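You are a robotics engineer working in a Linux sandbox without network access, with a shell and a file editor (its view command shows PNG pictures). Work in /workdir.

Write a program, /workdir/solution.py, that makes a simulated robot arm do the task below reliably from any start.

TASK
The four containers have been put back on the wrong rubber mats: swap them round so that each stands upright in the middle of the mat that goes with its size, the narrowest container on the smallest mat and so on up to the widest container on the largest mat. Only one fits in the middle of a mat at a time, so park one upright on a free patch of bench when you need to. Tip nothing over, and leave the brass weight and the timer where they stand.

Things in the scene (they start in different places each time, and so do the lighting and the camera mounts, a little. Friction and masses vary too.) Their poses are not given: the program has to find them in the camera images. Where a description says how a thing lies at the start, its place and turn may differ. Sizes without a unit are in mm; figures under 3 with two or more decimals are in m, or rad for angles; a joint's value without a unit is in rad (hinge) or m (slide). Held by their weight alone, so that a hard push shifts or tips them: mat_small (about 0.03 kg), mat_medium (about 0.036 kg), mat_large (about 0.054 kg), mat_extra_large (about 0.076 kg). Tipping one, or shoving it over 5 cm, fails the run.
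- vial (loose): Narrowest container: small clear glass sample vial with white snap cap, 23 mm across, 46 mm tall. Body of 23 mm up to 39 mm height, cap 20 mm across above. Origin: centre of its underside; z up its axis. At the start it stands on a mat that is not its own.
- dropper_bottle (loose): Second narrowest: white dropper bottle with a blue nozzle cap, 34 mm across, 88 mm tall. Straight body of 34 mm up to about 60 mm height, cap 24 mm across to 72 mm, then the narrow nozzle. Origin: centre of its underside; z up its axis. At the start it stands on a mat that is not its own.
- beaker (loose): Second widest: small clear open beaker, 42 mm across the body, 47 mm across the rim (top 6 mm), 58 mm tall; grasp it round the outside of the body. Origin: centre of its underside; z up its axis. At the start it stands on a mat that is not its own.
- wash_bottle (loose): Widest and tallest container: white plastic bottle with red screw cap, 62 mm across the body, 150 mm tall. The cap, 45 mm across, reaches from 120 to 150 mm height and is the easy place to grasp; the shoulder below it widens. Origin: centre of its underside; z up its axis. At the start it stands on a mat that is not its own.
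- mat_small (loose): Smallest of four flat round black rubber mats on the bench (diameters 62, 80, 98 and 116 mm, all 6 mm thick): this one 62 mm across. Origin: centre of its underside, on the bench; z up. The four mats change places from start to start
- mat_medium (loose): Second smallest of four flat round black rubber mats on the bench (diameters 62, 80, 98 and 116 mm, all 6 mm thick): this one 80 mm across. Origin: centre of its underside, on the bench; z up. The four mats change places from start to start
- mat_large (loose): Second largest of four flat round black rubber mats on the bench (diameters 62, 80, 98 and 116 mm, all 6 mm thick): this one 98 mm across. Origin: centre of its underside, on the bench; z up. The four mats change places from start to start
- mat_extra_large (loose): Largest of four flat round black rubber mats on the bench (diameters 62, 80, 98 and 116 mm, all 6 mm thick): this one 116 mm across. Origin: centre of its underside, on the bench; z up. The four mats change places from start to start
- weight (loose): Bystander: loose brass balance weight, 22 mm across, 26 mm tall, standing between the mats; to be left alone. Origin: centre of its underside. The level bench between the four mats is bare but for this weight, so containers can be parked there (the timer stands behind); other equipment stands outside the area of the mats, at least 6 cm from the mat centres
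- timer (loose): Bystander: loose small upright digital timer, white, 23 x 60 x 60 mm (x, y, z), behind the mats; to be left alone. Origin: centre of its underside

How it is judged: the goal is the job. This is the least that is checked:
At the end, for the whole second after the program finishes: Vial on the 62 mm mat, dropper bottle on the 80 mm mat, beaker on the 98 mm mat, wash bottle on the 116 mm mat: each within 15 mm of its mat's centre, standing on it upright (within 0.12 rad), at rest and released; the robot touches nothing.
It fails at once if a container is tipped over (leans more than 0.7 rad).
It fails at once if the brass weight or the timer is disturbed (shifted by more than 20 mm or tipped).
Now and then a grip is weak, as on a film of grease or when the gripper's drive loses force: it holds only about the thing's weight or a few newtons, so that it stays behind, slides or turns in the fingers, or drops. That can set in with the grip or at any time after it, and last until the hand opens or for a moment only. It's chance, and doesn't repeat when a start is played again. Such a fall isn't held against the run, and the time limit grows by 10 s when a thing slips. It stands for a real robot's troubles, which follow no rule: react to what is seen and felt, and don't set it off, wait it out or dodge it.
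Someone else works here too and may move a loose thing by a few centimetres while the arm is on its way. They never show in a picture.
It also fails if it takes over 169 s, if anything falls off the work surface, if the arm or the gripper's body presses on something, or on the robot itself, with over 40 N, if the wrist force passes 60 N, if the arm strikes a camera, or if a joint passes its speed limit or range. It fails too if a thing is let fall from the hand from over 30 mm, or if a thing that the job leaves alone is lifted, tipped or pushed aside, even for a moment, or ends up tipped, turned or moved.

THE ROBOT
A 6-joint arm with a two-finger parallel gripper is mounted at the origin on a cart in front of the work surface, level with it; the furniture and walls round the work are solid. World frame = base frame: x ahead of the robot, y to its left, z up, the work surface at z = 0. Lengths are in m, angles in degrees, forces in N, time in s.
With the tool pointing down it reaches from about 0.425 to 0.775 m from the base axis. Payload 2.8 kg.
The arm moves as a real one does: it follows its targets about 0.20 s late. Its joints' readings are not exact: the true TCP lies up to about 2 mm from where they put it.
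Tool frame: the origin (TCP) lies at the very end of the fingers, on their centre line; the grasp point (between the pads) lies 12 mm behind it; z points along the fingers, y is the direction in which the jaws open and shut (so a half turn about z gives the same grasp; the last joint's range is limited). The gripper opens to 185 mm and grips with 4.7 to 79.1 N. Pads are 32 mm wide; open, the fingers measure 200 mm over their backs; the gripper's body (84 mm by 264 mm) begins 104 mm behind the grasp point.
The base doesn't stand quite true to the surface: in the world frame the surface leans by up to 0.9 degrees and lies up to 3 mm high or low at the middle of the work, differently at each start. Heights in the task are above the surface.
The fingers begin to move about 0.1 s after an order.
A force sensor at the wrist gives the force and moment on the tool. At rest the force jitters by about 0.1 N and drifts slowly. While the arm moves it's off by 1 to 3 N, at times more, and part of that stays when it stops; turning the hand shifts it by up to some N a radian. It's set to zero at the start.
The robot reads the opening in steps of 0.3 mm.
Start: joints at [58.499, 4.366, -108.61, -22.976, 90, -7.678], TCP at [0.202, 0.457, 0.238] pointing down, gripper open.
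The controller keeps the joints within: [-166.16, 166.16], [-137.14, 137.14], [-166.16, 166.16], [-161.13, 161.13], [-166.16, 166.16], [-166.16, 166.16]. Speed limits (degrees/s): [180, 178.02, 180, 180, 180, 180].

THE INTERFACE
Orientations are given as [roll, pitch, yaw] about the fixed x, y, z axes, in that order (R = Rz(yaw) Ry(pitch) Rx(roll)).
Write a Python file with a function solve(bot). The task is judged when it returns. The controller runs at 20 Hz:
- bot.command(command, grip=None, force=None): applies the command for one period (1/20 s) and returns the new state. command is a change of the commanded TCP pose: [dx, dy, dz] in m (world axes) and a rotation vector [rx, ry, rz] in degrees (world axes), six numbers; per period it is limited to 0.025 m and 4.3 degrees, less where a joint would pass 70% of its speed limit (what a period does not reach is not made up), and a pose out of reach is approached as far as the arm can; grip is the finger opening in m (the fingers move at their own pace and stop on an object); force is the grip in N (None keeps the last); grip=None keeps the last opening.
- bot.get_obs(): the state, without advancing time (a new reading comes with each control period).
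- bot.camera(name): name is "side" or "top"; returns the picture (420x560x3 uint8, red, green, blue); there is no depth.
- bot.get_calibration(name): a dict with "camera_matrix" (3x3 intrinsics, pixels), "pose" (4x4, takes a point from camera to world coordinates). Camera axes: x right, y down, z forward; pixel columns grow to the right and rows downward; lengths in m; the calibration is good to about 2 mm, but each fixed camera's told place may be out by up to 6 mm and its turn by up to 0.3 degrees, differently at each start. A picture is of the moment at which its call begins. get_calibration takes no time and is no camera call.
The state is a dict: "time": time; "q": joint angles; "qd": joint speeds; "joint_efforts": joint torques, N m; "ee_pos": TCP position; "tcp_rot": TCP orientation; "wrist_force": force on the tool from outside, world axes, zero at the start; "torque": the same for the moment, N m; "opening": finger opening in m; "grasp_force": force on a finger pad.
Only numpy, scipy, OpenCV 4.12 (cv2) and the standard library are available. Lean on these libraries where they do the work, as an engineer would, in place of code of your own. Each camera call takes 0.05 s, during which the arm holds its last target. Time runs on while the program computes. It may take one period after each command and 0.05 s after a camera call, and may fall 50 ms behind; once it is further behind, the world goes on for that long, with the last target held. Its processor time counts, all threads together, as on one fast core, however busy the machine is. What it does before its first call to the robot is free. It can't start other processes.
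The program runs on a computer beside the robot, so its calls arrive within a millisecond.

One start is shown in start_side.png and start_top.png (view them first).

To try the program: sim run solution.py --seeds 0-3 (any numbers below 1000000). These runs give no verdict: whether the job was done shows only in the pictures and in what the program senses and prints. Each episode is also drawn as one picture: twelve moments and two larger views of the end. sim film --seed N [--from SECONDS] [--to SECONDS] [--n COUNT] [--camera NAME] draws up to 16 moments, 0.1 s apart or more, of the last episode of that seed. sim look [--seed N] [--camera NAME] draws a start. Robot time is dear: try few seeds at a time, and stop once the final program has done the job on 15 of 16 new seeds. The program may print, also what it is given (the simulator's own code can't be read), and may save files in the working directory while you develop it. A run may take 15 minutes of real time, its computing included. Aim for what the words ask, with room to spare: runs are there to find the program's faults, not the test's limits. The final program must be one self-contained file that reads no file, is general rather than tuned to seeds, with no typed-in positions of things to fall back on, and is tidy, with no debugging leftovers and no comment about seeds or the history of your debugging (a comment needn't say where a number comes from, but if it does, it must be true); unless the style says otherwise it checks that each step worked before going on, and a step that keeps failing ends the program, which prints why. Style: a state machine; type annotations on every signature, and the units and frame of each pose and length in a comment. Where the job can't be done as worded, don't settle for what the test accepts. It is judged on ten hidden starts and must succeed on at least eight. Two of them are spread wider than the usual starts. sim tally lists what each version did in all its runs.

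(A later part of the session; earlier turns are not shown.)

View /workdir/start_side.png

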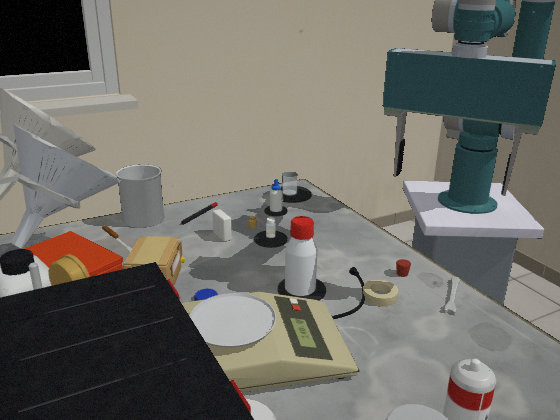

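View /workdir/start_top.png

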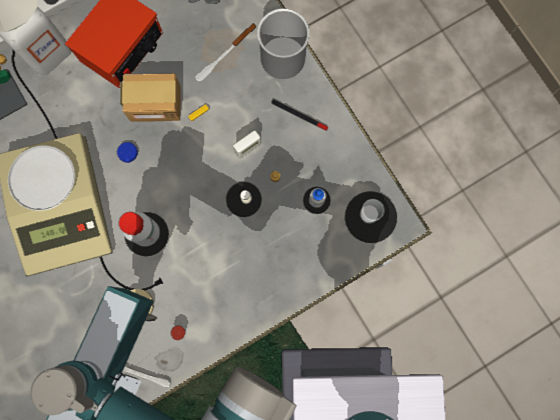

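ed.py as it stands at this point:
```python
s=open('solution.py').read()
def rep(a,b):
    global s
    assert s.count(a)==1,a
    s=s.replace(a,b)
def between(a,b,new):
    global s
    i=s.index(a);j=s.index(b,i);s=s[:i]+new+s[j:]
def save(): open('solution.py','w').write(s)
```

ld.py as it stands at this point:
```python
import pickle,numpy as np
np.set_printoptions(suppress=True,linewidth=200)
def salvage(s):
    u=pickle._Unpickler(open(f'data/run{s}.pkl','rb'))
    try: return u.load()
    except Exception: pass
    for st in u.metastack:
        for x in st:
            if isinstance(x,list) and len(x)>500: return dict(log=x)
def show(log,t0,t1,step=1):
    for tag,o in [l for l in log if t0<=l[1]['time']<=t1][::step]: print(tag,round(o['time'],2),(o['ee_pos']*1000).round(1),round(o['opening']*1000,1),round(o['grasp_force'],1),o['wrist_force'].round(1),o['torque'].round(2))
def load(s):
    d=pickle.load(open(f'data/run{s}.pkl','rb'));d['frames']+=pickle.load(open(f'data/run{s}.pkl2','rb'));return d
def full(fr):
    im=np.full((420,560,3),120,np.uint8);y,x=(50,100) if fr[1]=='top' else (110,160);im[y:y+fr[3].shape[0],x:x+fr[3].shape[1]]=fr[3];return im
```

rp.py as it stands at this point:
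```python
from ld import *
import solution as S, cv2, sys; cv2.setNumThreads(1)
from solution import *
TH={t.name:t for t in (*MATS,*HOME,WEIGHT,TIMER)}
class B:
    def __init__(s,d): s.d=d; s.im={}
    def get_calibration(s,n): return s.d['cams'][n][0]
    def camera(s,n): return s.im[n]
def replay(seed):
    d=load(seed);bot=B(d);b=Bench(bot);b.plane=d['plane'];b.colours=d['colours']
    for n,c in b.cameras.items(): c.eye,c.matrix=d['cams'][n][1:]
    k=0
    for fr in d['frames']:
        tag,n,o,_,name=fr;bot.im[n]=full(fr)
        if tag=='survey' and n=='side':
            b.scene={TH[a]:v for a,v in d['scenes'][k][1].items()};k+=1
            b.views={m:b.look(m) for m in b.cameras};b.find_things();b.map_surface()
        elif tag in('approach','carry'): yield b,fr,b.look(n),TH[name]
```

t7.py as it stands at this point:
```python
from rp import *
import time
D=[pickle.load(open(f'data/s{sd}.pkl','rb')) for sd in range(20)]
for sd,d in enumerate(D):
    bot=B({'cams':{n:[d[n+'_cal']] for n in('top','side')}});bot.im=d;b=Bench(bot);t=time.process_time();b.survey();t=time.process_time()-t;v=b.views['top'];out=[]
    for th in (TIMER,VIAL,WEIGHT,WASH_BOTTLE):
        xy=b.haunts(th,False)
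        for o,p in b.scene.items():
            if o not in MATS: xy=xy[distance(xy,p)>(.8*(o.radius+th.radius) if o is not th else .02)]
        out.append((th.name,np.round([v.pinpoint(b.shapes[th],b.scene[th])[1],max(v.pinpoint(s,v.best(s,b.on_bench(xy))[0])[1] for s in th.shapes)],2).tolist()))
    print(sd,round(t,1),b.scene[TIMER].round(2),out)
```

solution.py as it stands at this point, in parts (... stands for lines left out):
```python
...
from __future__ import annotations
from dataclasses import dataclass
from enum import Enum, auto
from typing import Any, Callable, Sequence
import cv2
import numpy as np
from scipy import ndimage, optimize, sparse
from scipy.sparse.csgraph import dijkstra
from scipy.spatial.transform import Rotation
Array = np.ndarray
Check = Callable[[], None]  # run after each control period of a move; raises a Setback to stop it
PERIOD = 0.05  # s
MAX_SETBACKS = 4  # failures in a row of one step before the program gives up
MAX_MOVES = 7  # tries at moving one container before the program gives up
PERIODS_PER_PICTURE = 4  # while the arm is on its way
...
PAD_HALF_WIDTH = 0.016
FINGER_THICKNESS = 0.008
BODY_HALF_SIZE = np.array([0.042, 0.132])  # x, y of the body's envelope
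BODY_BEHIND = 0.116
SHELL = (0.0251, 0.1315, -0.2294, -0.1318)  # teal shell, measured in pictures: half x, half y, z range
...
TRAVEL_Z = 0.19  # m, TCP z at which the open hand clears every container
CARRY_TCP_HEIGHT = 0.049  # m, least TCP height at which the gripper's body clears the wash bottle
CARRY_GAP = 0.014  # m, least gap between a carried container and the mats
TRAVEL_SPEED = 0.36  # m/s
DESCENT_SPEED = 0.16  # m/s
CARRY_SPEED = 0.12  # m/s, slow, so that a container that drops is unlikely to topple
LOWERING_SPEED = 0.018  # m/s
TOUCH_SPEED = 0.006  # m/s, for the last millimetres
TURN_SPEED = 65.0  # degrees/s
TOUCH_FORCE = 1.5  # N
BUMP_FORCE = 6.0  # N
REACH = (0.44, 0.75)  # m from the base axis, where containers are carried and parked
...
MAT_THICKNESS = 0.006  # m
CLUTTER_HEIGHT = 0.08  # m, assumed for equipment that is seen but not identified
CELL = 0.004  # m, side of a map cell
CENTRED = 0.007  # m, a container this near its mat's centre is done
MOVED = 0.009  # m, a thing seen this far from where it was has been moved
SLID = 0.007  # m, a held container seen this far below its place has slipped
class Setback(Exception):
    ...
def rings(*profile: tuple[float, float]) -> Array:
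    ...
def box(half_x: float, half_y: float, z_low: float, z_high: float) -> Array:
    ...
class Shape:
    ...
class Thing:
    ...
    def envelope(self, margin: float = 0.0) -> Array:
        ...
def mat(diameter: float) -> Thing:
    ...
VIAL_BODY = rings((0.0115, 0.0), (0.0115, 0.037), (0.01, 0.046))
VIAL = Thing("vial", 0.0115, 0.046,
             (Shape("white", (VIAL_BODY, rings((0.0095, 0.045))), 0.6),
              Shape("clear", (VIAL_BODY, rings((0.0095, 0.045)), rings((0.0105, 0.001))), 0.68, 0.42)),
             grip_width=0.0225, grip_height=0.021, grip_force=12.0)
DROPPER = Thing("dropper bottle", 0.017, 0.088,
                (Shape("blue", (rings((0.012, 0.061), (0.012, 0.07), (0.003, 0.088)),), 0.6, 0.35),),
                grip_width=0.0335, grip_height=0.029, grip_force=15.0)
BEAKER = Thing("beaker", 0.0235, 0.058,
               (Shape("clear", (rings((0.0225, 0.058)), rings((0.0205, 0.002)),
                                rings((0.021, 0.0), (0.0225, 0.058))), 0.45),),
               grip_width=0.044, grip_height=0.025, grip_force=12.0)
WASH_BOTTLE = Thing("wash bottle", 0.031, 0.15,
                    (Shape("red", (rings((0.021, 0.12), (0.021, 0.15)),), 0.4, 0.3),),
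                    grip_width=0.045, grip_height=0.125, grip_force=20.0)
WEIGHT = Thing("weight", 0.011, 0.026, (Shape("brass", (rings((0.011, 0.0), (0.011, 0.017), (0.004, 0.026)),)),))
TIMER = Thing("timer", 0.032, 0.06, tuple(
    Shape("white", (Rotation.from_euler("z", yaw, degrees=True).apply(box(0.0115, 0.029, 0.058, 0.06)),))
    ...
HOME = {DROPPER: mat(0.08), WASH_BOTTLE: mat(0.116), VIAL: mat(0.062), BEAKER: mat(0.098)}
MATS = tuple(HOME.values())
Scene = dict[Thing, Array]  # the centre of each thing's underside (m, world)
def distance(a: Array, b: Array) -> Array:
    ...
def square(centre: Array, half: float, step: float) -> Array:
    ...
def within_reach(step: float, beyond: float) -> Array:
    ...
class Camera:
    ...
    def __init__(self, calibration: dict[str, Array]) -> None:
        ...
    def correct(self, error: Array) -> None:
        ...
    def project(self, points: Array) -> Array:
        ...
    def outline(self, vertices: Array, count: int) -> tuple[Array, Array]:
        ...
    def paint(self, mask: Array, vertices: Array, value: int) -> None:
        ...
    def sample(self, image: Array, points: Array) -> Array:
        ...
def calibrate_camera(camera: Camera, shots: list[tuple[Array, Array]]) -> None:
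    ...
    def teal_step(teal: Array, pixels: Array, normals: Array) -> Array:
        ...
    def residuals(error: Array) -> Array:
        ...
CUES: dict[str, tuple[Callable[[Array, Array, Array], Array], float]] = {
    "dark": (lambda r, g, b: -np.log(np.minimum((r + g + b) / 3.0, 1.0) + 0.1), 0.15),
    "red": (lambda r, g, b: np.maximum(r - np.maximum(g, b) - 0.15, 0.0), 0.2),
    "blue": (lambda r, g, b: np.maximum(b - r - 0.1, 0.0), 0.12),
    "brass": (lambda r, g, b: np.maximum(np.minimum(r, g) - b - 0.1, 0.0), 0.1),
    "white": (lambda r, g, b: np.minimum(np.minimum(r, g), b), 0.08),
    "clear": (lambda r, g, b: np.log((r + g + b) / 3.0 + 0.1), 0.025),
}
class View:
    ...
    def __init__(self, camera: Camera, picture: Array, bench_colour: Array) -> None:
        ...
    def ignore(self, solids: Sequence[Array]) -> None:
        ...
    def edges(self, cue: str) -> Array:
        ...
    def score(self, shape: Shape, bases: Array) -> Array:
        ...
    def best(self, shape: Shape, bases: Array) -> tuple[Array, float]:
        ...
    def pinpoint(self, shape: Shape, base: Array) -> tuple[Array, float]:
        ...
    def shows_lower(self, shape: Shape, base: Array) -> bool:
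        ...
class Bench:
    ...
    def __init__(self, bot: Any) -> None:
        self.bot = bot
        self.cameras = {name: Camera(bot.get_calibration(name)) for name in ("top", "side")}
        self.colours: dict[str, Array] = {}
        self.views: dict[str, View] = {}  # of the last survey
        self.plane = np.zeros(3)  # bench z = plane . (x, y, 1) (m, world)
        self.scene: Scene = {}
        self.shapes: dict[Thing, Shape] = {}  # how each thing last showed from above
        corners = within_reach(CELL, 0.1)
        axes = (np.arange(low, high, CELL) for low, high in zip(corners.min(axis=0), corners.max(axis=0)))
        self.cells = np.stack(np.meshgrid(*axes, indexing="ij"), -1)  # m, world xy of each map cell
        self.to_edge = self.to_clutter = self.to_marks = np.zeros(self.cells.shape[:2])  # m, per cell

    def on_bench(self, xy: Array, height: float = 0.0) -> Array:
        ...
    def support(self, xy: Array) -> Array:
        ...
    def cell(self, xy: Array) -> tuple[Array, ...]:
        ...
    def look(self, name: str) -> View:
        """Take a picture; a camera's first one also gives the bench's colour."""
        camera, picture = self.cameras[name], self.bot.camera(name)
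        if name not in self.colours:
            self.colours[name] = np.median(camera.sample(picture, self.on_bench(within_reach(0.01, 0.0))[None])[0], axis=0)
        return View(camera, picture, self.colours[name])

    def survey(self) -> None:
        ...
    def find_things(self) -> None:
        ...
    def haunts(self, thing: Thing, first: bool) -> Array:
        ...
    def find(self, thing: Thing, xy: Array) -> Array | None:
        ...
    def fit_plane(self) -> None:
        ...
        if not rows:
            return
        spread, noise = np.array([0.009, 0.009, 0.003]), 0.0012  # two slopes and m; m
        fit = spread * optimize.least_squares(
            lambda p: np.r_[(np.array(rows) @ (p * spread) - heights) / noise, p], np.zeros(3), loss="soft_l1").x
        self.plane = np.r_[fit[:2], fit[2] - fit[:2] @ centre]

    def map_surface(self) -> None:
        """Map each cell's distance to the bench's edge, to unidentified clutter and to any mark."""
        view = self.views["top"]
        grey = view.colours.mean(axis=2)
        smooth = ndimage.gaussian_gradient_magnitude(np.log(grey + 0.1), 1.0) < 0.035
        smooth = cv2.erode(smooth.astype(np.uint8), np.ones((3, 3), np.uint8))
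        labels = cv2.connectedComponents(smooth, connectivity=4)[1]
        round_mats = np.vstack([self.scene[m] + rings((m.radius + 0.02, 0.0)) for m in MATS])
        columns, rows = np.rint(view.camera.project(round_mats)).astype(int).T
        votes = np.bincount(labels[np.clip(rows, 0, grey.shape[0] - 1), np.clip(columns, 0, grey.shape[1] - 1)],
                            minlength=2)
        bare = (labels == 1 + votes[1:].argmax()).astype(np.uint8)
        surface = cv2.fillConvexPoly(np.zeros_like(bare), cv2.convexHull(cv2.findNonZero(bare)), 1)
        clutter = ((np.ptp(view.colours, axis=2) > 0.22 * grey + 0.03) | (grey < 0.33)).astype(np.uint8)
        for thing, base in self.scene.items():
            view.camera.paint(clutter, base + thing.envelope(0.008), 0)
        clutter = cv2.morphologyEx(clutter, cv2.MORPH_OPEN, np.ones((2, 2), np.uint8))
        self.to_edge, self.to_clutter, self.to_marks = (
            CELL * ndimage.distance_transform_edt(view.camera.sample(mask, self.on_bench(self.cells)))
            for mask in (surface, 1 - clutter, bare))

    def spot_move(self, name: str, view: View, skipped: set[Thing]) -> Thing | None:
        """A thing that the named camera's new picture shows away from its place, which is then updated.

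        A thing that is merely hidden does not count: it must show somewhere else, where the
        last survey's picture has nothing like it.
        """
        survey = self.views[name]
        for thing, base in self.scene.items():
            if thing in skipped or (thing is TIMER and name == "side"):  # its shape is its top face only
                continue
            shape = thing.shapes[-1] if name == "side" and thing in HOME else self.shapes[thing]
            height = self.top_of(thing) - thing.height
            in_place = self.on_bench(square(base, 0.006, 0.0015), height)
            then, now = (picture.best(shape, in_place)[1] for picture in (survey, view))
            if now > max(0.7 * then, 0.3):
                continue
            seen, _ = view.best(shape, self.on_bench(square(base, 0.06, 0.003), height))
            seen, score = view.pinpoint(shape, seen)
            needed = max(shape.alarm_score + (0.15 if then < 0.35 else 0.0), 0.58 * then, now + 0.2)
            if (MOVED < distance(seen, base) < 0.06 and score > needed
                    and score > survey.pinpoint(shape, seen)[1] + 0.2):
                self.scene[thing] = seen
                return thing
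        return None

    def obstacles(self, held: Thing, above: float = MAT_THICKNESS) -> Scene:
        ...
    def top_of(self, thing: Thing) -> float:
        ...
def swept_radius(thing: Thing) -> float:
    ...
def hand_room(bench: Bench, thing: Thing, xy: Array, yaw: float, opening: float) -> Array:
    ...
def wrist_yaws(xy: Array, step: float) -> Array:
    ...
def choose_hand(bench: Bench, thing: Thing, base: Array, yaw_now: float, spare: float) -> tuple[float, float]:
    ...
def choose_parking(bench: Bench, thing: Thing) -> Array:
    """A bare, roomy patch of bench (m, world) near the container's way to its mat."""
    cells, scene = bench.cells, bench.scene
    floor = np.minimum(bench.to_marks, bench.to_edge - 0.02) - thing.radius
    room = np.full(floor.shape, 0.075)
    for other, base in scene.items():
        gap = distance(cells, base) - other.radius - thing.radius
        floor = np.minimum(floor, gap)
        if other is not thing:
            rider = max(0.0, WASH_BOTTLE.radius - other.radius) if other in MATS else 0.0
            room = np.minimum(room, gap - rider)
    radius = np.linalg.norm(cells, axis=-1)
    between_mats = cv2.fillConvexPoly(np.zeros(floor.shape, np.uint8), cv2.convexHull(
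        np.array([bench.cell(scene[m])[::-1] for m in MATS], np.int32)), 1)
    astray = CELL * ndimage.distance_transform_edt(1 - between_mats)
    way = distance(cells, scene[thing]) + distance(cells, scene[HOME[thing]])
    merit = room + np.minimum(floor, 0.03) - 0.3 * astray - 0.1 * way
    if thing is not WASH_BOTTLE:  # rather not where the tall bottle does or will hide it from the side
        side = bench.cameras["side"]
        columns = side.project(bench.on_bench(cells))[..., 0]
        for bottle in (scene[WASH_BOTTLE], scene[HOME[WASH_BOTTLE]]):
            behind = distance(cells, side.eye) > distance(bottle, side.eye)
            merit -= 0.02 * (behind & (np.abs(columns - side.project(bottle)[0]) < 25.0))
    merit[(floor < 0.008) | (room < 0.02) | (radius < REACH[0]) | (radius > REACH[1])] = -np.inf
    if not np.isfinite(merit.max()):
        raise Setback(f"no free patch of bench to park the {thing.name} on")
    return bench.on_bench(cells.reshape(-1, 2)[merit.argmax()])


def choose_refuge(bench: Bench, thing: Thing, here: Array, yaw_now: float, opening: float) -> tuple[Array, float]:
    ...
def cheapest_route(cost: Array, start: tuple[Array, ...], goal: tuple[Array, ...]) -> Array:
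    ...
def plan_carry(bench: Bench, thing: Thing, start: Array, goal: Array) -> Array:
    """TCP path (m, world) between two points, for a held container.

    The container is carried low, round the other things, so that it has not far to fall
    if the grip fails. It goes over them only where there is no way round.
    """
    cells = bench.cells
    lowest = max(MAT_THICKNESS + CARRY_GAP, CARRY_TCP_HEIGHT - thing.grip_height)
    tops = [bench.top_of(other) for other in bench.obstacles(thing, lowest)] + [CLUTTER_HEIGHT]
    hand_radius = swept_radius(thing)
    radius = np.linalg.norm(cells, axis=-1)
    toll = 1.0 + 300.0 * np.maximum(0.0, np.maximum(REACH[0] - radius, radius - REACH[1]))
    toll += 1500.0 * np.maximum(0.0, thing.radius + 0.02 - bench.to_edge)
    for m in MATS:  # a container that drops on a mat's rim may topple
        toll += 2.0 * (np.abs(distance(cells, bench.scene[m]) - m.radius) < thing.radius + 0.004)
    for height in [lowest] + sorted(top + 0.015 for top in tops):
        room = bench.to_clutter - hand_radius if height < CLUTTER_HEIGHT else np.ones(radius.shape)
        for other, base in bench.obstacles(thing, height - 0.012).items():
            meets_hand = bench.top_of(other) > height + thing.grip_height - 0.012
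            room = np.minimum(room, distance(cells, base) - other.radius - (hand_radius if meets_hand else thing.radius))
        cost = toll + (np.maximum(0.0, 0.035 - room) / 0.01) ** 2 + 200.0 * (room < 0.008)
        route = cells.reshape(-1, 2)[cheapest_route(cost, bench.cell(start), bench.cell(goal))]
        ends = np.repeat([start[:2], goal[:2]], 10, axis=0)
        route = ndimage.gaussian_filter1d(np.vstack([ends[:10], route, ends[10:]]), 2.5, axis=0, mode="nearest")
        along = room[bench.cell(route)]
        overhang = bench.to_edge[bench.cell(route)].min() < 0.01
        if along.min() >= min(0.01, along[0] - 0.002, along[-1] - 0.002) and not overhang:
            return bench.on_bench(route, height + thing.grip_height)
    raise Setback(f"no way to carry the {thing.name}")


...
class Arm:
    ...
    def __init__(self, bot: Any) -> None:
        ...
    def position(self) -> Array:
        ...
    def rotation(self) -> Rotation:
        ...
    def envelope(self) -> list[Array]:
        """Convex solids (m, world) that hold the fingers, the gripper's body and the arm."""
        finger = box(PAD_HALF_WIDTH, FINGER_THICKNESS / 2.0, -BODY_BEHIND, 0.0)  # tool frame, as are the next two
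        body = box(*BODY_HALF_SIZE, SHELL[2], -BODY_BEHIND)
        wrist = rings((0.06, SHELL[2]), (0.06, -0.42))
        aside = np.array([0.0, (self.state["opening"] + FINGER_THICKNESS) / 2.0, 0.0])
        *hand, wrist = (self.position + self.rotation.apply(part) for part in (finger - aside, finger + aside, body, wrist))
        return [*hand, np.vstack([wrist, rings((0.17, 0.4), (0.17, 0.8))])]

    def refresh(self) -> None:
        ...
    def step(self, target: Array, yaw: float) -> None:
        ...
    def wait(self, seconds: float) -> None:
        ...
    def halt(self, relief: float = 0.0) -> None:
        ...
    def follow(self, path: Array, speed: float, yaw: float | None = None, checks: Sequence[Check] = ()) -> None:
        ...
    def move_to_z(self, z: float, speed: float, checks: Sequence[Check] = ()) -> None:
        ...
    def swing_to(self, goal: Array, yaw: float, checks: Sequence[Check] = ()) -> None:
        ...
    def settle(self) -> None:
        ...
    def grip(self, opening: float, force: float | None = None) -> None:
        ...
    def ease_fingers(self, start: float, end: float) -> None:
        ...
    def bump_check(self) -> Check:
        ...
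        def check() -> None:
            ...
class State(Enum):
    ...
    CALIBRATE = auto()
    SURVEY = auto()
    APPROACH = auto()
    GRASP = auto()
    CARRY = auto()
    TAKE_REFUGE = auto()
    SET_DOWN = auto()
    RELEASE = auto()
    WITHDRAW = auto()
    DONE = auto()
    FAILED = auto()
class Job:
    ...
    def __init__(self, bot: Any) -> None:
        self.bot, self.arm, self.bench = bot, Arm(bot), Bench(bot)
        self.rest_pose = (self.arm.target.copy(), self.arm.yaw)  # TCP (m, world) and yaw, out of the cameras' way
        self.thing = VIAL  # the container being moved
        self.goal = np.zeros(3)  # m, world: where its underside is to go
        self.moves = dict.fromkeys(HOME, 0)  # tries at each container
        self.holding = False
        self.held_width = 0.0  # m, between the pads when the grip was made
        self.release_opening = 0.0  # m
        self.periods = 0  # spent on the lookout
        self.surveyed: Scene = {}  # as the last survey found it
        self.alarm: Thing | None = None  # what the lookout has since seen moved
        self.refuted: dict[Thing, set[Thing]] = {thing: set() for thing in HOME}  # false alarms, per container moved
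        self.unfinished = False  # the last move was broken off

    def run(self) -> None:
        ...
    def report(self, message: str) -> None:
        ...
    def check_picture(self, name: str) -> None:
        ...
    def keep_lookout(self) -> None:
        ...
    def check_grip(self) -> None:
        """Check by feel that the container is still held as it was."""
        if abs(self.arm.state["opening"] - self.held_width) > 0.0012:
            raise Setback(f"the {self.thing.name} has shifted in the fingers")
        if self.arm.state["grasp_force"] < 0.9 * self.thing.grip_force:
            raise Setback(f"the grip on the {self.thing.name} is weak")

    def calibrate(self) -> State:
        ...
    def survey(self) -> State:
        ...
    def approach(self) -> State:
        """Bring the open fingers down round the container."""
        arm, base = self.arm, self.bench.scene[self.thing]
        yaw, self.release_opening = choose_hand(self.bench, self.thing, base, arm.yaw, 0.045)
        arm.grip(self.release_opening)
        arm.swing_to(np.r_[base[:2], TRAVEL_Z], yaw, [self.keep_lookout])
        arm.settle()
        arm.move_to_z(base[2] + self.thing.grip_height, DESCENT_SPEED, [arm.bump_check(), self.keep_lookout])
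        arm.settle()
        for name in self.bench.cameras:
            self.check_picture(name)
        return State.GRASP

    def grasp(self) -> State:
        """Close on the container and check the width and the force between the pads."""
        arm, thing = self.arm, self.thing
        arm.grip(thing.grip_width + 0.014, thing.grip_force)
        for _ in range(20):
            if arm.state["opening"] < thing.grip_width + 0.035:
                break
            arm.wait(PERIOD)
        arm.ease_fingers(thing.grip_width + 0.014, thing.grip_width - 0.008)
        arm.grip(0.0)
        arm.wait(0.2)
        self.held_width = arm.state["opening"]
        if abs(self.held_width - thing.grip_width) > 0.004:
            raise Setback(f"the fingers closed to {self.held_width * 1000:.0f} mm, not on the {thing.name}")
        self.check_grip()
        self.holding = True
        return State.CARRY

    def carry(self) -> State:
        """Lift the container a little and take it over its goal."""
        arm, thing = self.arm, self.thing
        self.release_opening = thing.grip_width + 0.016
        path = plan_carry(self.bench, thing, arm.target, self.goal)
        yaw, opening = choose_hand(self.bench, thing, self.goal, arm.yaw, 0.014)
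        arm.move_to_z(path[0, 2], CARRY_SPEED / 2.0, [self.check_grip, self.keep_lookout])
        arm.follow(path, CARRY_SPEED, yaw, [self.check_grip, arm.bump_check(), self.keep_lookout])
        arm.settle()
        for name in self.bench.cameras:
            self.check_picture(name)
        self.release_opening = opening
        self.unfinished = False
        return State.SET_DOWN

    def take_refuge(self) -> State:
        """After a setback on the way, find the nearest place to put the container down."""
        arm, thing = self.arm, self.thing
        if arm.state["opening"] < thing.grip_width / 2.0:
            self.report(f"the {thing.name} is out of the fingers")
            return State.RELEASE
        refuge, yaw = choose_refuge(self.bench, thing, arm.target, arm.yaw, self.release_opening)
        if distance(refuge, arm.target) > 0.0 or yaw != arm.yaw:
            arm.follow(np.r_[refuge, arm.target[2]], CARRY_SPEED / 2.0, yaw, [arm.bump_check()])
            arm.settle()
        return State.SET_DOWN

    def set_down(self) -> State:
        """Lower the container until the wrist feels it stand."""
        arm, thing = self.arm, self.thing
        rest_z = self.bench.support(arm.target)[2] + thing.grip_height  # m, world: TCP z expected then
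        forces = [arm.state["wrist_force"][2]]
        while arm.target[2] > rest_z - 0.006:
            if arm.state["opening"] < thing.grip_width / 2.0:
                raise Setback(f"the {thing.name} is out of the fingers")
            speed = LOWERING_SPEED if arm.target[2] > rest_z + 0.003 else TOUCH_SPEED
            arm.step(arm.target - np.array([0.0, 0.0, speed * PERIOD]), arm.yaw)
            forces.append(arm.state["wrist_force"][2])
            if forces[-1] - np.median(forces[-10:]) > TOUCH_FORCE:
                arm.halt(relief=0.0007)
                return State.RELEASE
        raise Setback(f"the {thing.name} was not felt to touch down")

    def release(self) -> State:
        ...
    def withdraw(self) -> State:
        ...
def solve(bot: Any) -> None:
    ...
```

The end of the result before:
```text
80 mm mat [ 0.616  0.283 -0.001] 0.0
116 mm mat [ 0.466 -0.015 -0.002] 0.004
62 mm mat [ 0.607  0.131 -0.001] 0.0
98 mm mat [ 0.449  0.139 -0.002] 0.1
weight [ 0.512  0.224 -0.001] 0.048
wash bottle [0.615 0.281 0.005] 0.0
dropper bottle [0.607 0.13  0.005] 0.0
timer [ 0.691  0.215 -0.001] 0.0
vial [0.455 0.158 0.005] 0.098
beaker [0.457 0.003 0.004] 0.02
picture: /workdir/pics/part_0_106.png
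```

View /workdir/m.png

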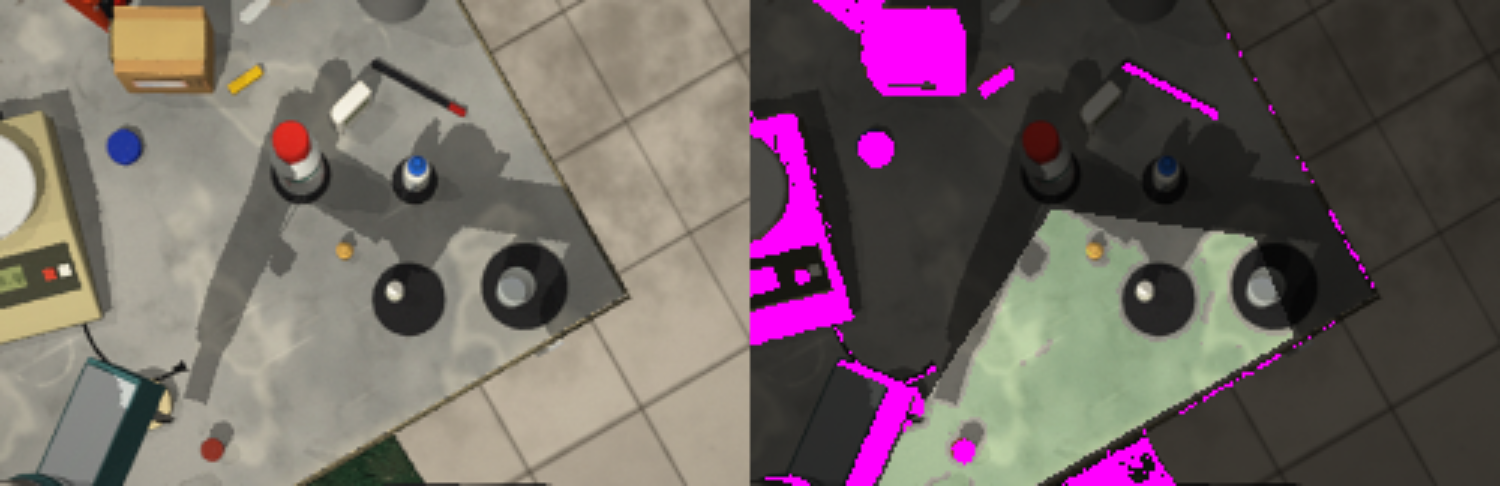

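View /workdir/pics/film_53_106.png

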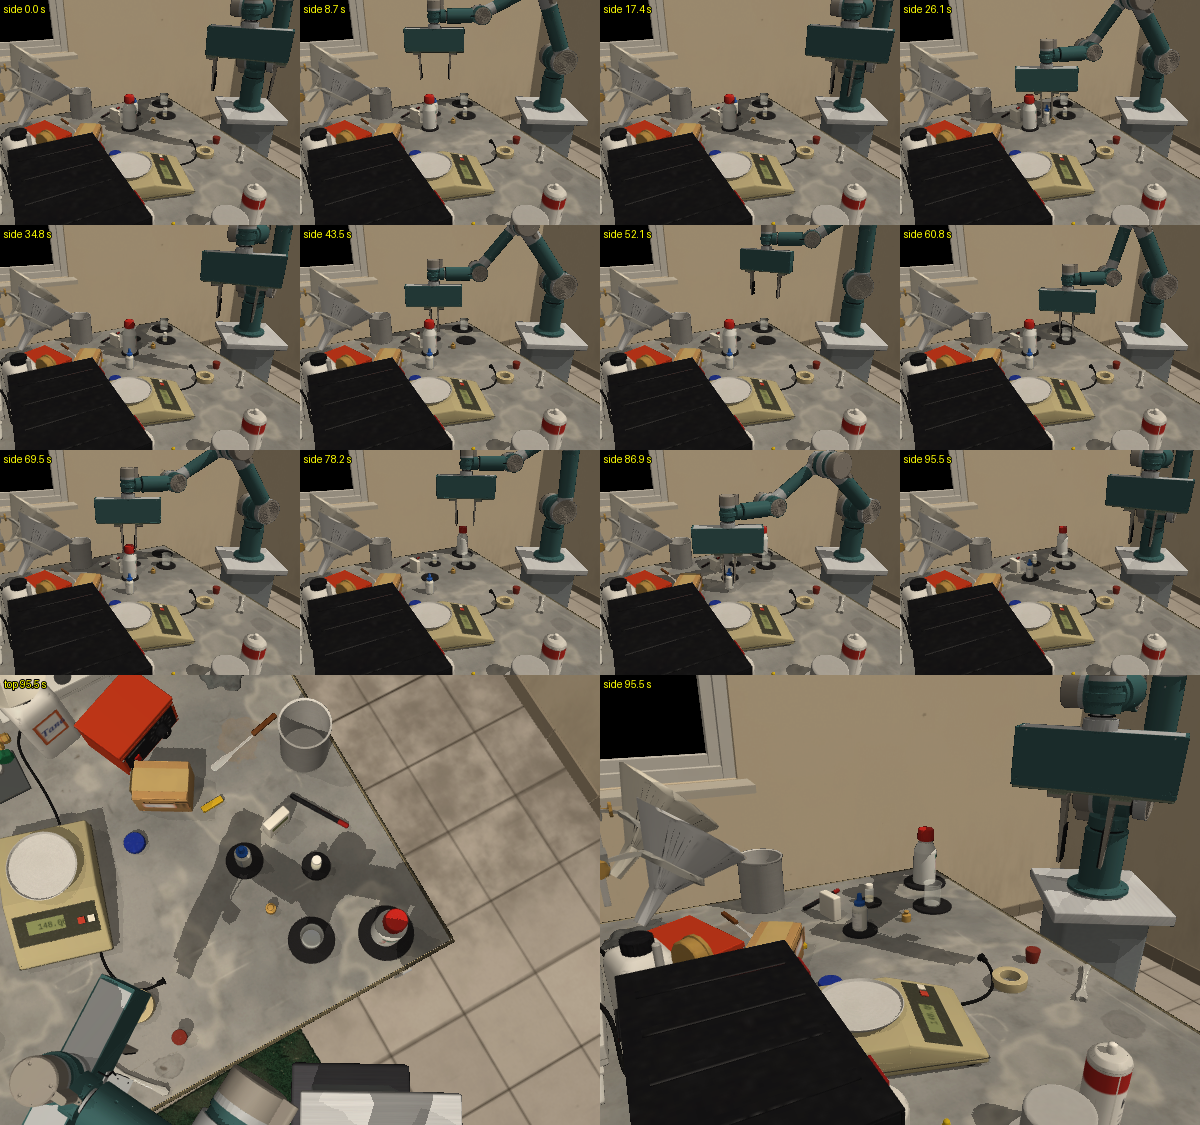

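```bash
cd /workdir; python3 - <<'E'
from ed import *
between("    def map_surface","    def spot_move",'''    def map_surface(self) -> None:
        """Map the shade and each cell's distance to the bench's edge, to clutter and to any mark.

        Shadows cut the bench into smooth patches. Every patch that reaches in between the
        things is bench, and so is all that lies between those patches.
        """
        view = self.views["top"]
        camera, grey = view.camera, view.colours.mean(axis=2)
        uncovered, surface = np.ones(grey.shape, np.uint8), np.zeros(grey.shape, np.uint8)
        for thing, base in self.scene.items():
            camera.paint(uncovered, base + thing.envelope(0.008), 0)
        camera.paint(surface, np.vstack([base + rings((thing.radius, 0.0)) for thing, base in self.scene.items()]), 1)
        smooth = ndimage.gaussian_gradient_magnitude(np.log(grey + 0.1), 1.0) < 0.035
        smooth = cv2.erode(smooth.astype(np.uint8), np.ones((3, 3), np.uint8)) & uncovered
        patches = cv2.connectedComponents(smooth, connectivity=4)[1]
        labels, overlap = np.unique(patches[surface > 0], return_counts=True)
        bare = np.isin(patches, labels[overlap > 20]).astype(np.uint8) & smooth
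        cv2.fillConvexPoly(surface, cv2.convexHull(cv2.findNonZero(bare | surface)), 1)
        clutter = ((np.ptp(view.colours, axis=2) > 0.22 * grey + 0.03) | (grey < 0.3)).astype(np.uint8)
        clutter = cv2.morphologyEx(clutter & uncovered, cv2.MORPH_OPEN, np.ones((2, 2), np.uint8))
        cells = self.on_bench(self.cells)
        self.shade = camera.sample(grey, cells) < 0.75
        self.to_edge, self.to_clutter, self.to_marks = (
            CELL * ndimage.distance_transform_edt(camera.sample(mask, cells)) for mask in (surface, 1 - clutter, bare))

''')
rep('''np.zeros(self.cells.shape[:2])  # m, per cell
''','''np.zeros(self.cells.shape[:2])  # m, per cell
        self.shade = np.zeros(self.cells.shape[:2], bool)
''')
rep("- 0.3 * astray - 0.1 * way\n","- 0.3 * astray - 0.1 * way - 0.02 * bench.shade\n")
rep('''            self.colours[name] = np.median(camera.sample(picture, self.on_bench(within_reach(0.01, 0.0))[None])[0], axis=0)
''','''            samples = camera.sample(picture, self.on_bench(within_reach(0.01, 0.0))[None])[0]
            self.colours[name] = np.median(samples, axis=0)
''')
rep('''            room = np.minimum(room, distance(cells, base) - other.radius - (hand_radius if meets_hand else thing.radius))
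''','''            own_radius = hand_radius if meets_hand else thing.radius
            room = np.minimum(room, distance(cells, base) - other.radius - own_radius)
''')
rep('''        *hand, wrist = (self.position + self.rotation.apply(part) for part in (finger - aside, finger + aside, body, wrist))
''','''        *hand, wrist = (self.position + self.rotation.apply(part)
                        for part in (finger - aside, finger + aside, body, wrist))
''')
rep('''        """Bring the open fingers down round the container."""
        arm, base = self.arm, self.bench.scene[self.thing]
        yaw, self.release_opening = choose_hand(self.bench, self.thing, base, arm.yaw, 0.045)
''','''        """Plan the whole move, then bring the open fingers down round the container."""
        arm, base = self.arm, self.bench.scene[self.thing]
        yaw, self.release_opening = choose_hand(self.bench, self.thing, base, arm.yaw, 0.045)
        self.goal_hand = choose_hand(self.bench, self.thing, self.goal, yaw, 0.014)
        self.path = plan_carry(self.bench, self.thing, base, self.goal)
''')
rep('''        arm, thing = self.arm, self.thing
        self.release_opening = thing.grip_width + 0.016
        path = plan_carry(self.bench, thing, arm.target, self.goal)
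        yaw, opening = choose_hand(self.bench, thing, self.goal, arm.yaw, 0.014)
''','''        arm, path, (yaw, opening) = self.arm, self.path, self.goal_hand
        self.release_opening = self.thing.grip_width + 0.016
''')
rep('''where its underside is to go
''','''where its underside is to go
        self.goal_hand = (0.0, 0.0)  # yaw and finger opening (m) for letting go there
        self.path = np.zeros((0, 3))  # m, world: the TCP's way there
''')
rep('''            return State.RELEASE
        refuge, yaw''','''            return State.RELEASE
        if distance(arm.target, self.bench.scene[thing]) < 0.003:  # still over the place where it stood
            return State.SET_DOWN
        refuge, yaw''')
rep('''        if self.arm.state["grasp_force"] < 0.9 * self.thing.grip_force:
            raise Setback(f"the grip on the {self.thing.name} is weak")''','''        force = self.arm.state["grasp_force"]
        if force < 0.9 * self.thing.grip_force:
            raise Setback(f"the grip on the {self.thing.name} is weak ({force:.1f} of {self.thing.grip_force:.0f} N)")''')
save()
E
python3 - <<'E'
from ld import *
show(load(14)['log'],27.3,28.1)
import itertools
for s in range(3,15):
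    print(s,[round(g[-1][1]['grasp_force'],1) for g in (list(g) for t,g in itertools.groupby(load(s)['log'],lambda l:l[0]) if t=='grasp')])
E
cat > t14.py <<'E'
from rp import *
ims=[]
def draw(b,top):
    cam=b.cameras['top'];im=cam.sample(top,b.on_bench(b.cells))[...,::-1].copy()
    im[b.to_edge==0]//=3; im[b.to_clutter==0]=(255,0,255); im[...,1][b.to_marks>0]+=25
    im=cv2.resize(im,None,fx=1.5,fy=1.5);px=lambda p:((p[...,:2]-b.cells[0,0])/CELL*1.5+.5)[...,::-1].round().astype(np.int32)
    for k in (VIAL,DROPPER):
        g=choose_parking(b,k);cv2.circle(im,px(g),6,(0,0,255),2);cv2.polylines(im,[px(plan_carry(b,k,b.scene[k],g))],False,(255,0,0),1)
    ims.append(im[::-1,::-1])
for sd in [106]+list(range(20)):
    d=pickle.load(open(f'data/s{sd}.pkl','rb'));bot=B({'cams':{n:[d[n+'_cal']] for n in('top','side')}});bot.im=d;b=Bench(bot);b.survey();draw(b,d['top'])
ims+=[ims[0]*0]*(-len(ims)%5);cv2.imwrite('m.png',np.vstack([np.hstack(ims[i:i+5]) for i in range(0,len(ims),5)]))
E
python3 t14.py; awk 'length>120' solution.py
```

View /workdir/m.png

```text
grasp 27.31 [495.8 282.   24.1] 67.1 0.0 [-0.1  0.  -0. ] [-0.01  0.01  0.01]
grasp 27.36 [495.7 282.   24. ] 61.2 0.0 [ 0.2 -0.1 -0.1] [0. 0. 0.]
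grasp 27.41 [495.8 282.   24. ] 57.4 0.0 [ 0.1 -0.  -0.1] [-0.01 -0.01 -0.01]
grasp 27.46 [495.8 282.   24.1] 54.3 0.0 [ 0.3 -0.1 -0.1] [ 0.  0. -0.]
grasp 27.51 [495.7 282.   24. ] 51.5 0.0 [ 0.1  0.1 -0.1] [0.   0.01 0.  ]
grasp 27.56 [495.7 282.   24. ] 48.7 0.0 [ 0.  -0.1  0.1] [-0. -0. -0.]
grasp 27.61 [495.8 282.   24. ] 45.9 0.0 [ 0.2 -0.  -0. ] [-0.01  0.01 -0.01]
grasp 27.66 [495.8 282.   24. ] 43.7 12.0 [ 0.3 -0.1  0.5] [-0.03 -0.03  0.  ]
grasp 27.71 [495.8 282.   24. ] 43.7 12.0 [ 0.2 -0.2  0.4] [-0.02 -0.03  0.01]
grasp 27.76 [495.8 282.   24. ] 43.7 12.0 [ 0.2 -0.1  0.5] [-0.02 -0.02  0.  ]
grasp 27.81 [495.8 282.   24. ] 43.7 12.0 [ 0.1 -0.1  0.4] [-0.   -0.01 -0.  ]
grasp 27.86 [495.7 282.   24. ] 44.6 2.0 [ 0.   0.1 -0. ] [-0.01  0.01 -0.01]
grasp 27.91 [495.7 282.   24. ] 44.9 1.2 [ 0.1  0.1 -0. ] [ 0.    0.01 -0.  ]
release 27.96 [495.7 282.   24. ] 44.9 1.1 [ 0.   0.1 -0.1] [-0.    0.01  0.01]
release 28.01 [495.8 282.   24. ] 44.9 1.1 [ 0.1  0.1 -0.1] [-0.    0.02 -0.  ]
release 28.06 [495.7 282.   24. ] 46.8 0.0 [ 0.1 -0.1  0. ] [-0.   -0.01  0.  ]
3 [15.0, 14.9, 20.0, 15.0, 12.0, 12.0, 12.0]
4 [15.0, 15.0, 20.0, 20.0, 20.0, 20.0, 20.0, 15.0, 20.0, 20.0]
5 [15.0, 20.0, 12.0, 12.0, 12.0, 12.0, 15.0]
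6 [15.0, 20.0, 15.0, 20.0, 12.0, 12.0]
7 [15.0, 20.0, 12.0, 11.9, 15.0]
8 [15.0, 12.0, 12.0, 15.0, 12.0, 12.0, 20.0, 12.0, 20.0]
9 [15.0, 12.0, 12.0, 20.0, 15.0]
10 [15.0, 12.0, 12.0, 20.0, 15.0]
11 [15.0, 20.0, 12.0, 12.0, 12.0, 15.0]
12 [15.0, 12.0, 12.0, 20.0, 15.0]
13 [12.0, 12.0, 12.0, 15.0, 15.0, 20.0, 12.0]
14 [12.0, 1.2, 12.0, 20.0, 20.0, 15.0, 12.0, 12.0]
```

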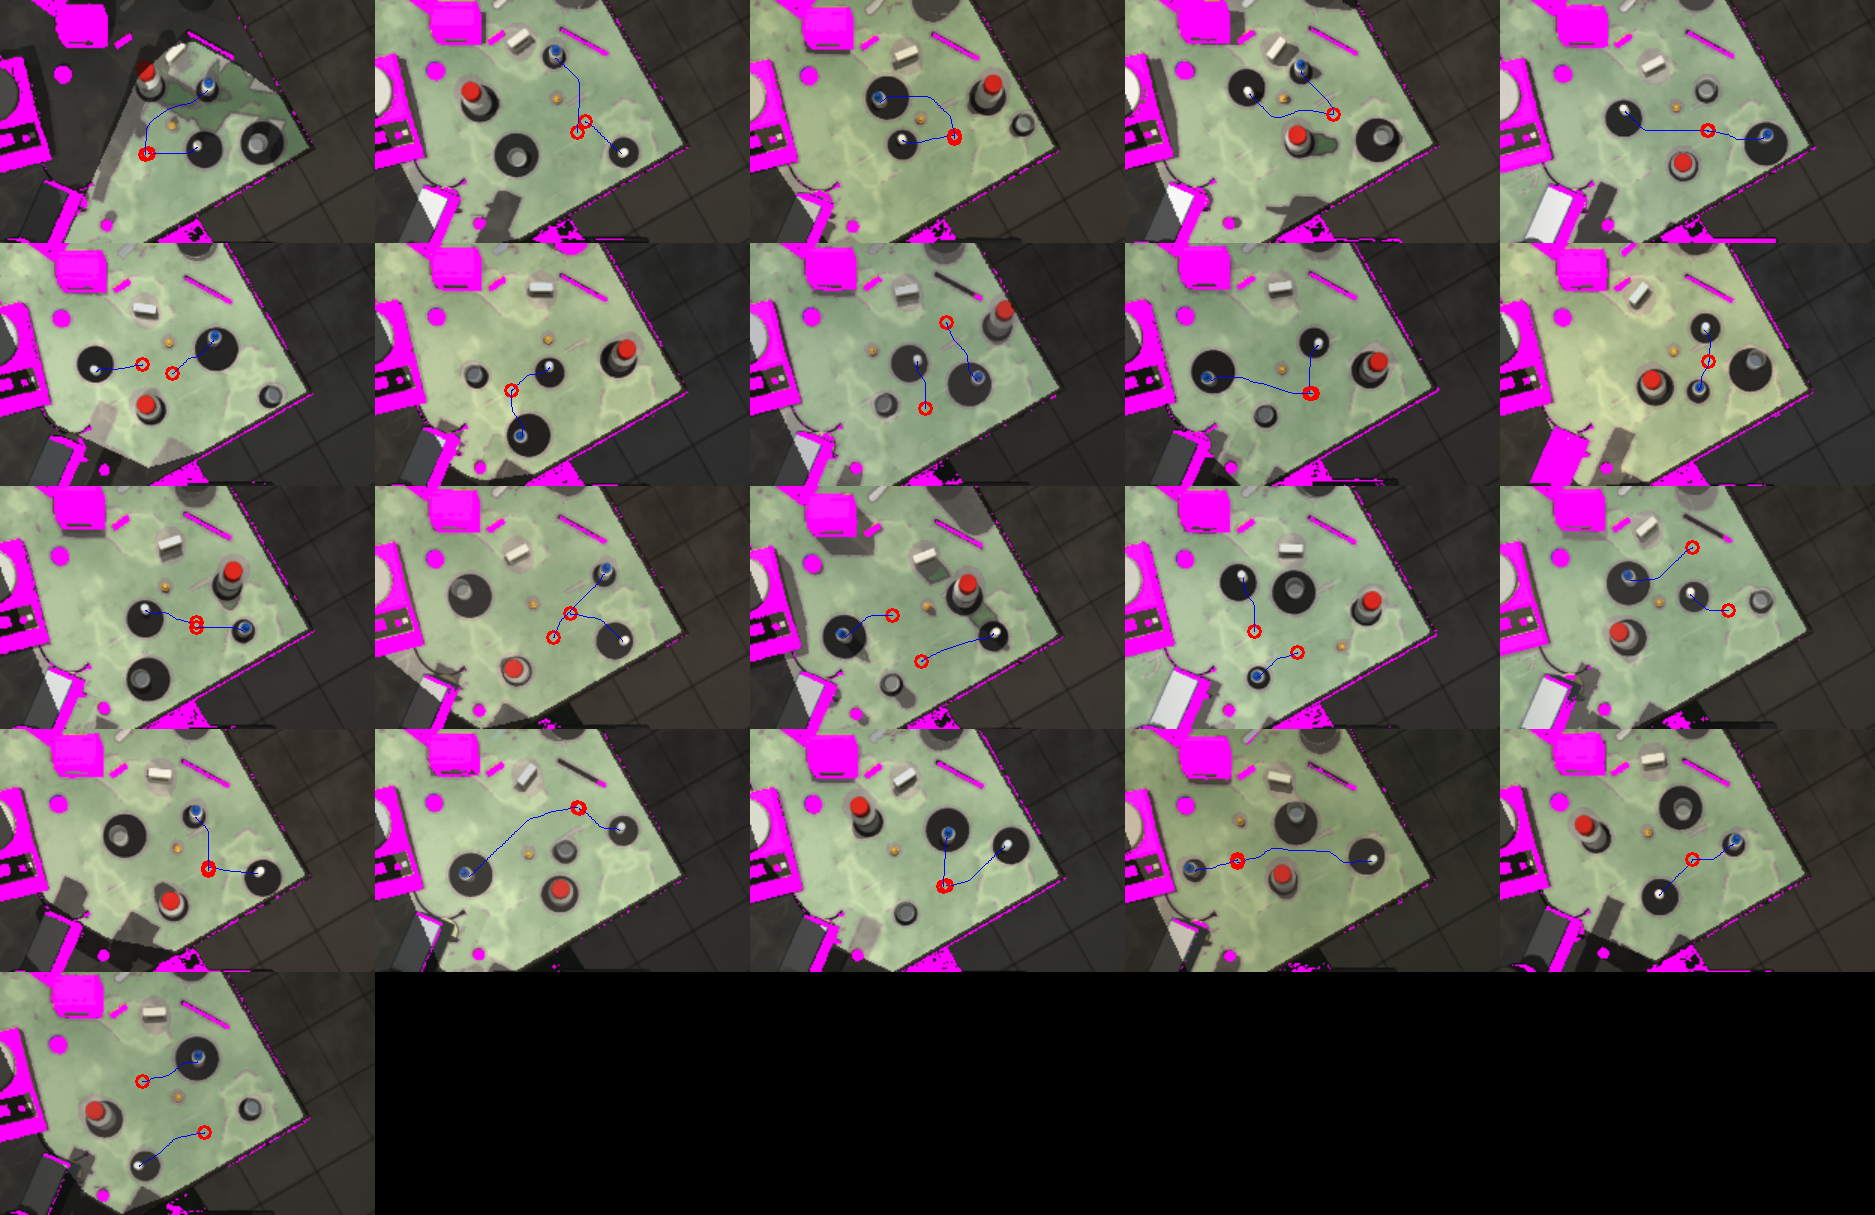

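```bash
cd /workdir; python3 - <<'E'
from ed import *
rep('''        clutter = ((np.ptp(view.colours, axis=2) > 0.22 * grey + 0.03) | (grey < 0.3)).astype(np.uint8)
''','''        rims = np.array([self.scene[m] + rings((m.radius - 0.005, MAT_THICKNESS)) for m in MATS])
        black = grey < min(1.2 * np.median(camera.sample(grey, rims)), 0.5)  # as dark as the rubber
        clutter = (black | (np.ptp(view.colours, axis=2) > 0.22 * grey + 0.03)).astype(np.uint8)
''')
save()
E
python3 t14.py; sim run solution.py --seeds 106 | tee final.log;  sim run solution.py --seeds 200-205 | tee -a final.log
```

View /workdir/m.png

```text
seed 106: ran (84.17 s, 1.02 s of it while the program computed)
  peaks (forces smoothed over 0.04 s; joint_speed as a share of its limit): {'wrist_N': 11.06, 'joint_speed': 0.36}
  printed:
       6.3 s  parking the dropper bottle
      22.4 s  moving the vial to the 62 mm mat
      37.8 s  moving the beaker to the 98 mm mat
      52.8 s  moving the wash bottle to the 116 mm mat
      68.4 s  moving the dropper bottle to the 80 mm mat
      82.9 s  done: all stand on their own mats, at most 1.2 mm off centre
seed 106 drawn, picture: /workdir/pics/film_55_106.png
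1 run
seed 200: ran (83.87 s, 0.82 s of it while the program computed)
  peaks (forces smoothed over 0.04 s; joint_speed as a share of its limit): {'wrist_N': 18.35, 'joint_speed': 0.36}
  printed:
       6.1 s  parking the dropper bottle
      20.3 s  moving the vial to the 62 mm mat
      36.0 s  moving the beaker to the 98 mm mat
      50.8 s  moving the wash bottle to the 116 mm mat
      64.4 s  moving the dropper bottle to the 80 mm mat
      82.6 s  done: all stand on their own mats, at most 1.3 mm off centre
seed 201: ran (130.49 s, 1.29 s of it while the program computed)
  peaks (forces smoothed over 0.04 s; joint_speed as a share of its limit): {'wrist_N': 13.73, 'joint_speed': 0.39}
  printed:
       6.3 s  parking the dropper bottle
      21.7 s  moving the wash bottle to the 116 mm mat
      36.6 s  moving the dropper bottle to the 80 mm mat
      50.4 s  parking the vial
      65.5 s  SURVEY: not seen standing on the bench: vial
      66.4 s  moving the beaker to the 98 mm mat
      74.4 s  CARRY: the grip on the beaker is weak (8.6 of 12 N)
      76.7 s  SET_DOWN: the beaker was not felt to touch down
      81.1 s  SURVEY: not seen standing on the bench: vial
      81.9 s  moving the beaker to the 98 mm mat
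      88.3 s  GRASP: the grip on the beaker is weak (4.3 of 12 N)
      94.0 s  moving the beaker to the 98 mm mat
     112.4 s  moving the vial to the 62 mm mat
     129.2 s  done: all stand on their own mats, at most 2.4 mm off centre
seed 202: ran (84.14 s, 0.99 s of it while the program computed)
  peaks (forces smoothed over 0.04 s; joint_speed as a share of its limit): {'wrist_N': 16.68, 'joint_speed': 0.38}
  printed:
       6.3 s  parking the dropper bottle
      20.5 s  moving the wash bottle to the 116 mm mat
      33.3 s  moving the beaker to the 98 mm mat
      50.8 s  moving the vial to the 62 mm mat
      67.2 s  moving the dropper bottle to the 80 mm mat
      82.8 s  done: all stand on their own mats, at most 1.7 mm off centre
seed 203: ran (102.55 s, 0.95 s of it while the program computed)
  peaks (forces smoothed over 0.04 s; joint_speed as a share of its limit): {'wrist_N': 12.23, 'joint_speed': 0.5}
  printed:
       6.3 s  parking the dropper bottle
      23.4 s  moving the wash bottle to the 116 mm mat
      37.6 s  moving the dropper bottle to the 80 mm mat
      51.3 s  parking the vial
      67.2 s  moving the beaker to the 98 mm mat
      86.8 s  moving the vial to the 62 mm mat
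     101.2 s  done: all stand on their own mats, at most 1.7 mm off centre
seed 204: ran (86.85 s, 0.9 s of it while the program computed)
  peaks (forces smoothed over 0.04 s; joint_speed as a share of its limit): {'wrist_N': 11.4, 'joint_speed': 0.38}
  printed:
       6.3 s  parking the dropper bottle
      21.7 s  moving the wash bottle to the 116 mm mat
      35.6 s  moving the beaker to the 98 mm mat
      52.1 s  moving the vial to the 62 mm mat
      70.1 s  moving the dropper bottle to the 80 mm mat
      85.5 s  done: all stand on their own mats, at most 2.2 mm off centre
seed 205: ran (112.93 s, 0.98 s of it while the program computed)
  peaks (forces smoothed over 0.04 s; joint_speed as a share of its limit): {'wrist_N': 13.57, 'joint_speed': 0.38}
  printed:
       6.3 s  parking the dropper bottle
      20.2 s  moving the vial to the 62 mm mat
      34.2 s  moving the dropper bottle to the 80 mm mat
      48.5 s  parking the wash bottle
      61.3 s  moving the beaker to the 98 mm mat
      67.3 s  GRASP: the grip on the beaker is weak (5.0 of 12 N)
      72.7 s  moving the beaker to the 98 mm mat
      88.2 s  moving the wash bottle to the 116 mm mat
      94.3 s  CARRY: the wash bottle is seen sliding out of the fingers
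      98.2 s  moving the wash bottle to the 116 mm mat
     111.6 s  done: all stand on their own mats, at most 1.2 mm off centre
seed 200 drawn, picture: /workdir/pics/film_61_200.png
seed 201 drawn, picture: /workdir/pics/film_61_201.png
seed 202 drawn, picture: /workdir/pics/film_61_202.png
seed 203 drawn, picture: /workdir/pics/film_61_203.png
seed 204 drawn, picture: /workdir/pics/film_61_204.png
seed 205 drawn, picture: /workdir/pics/film_61_205.png
6 run
```

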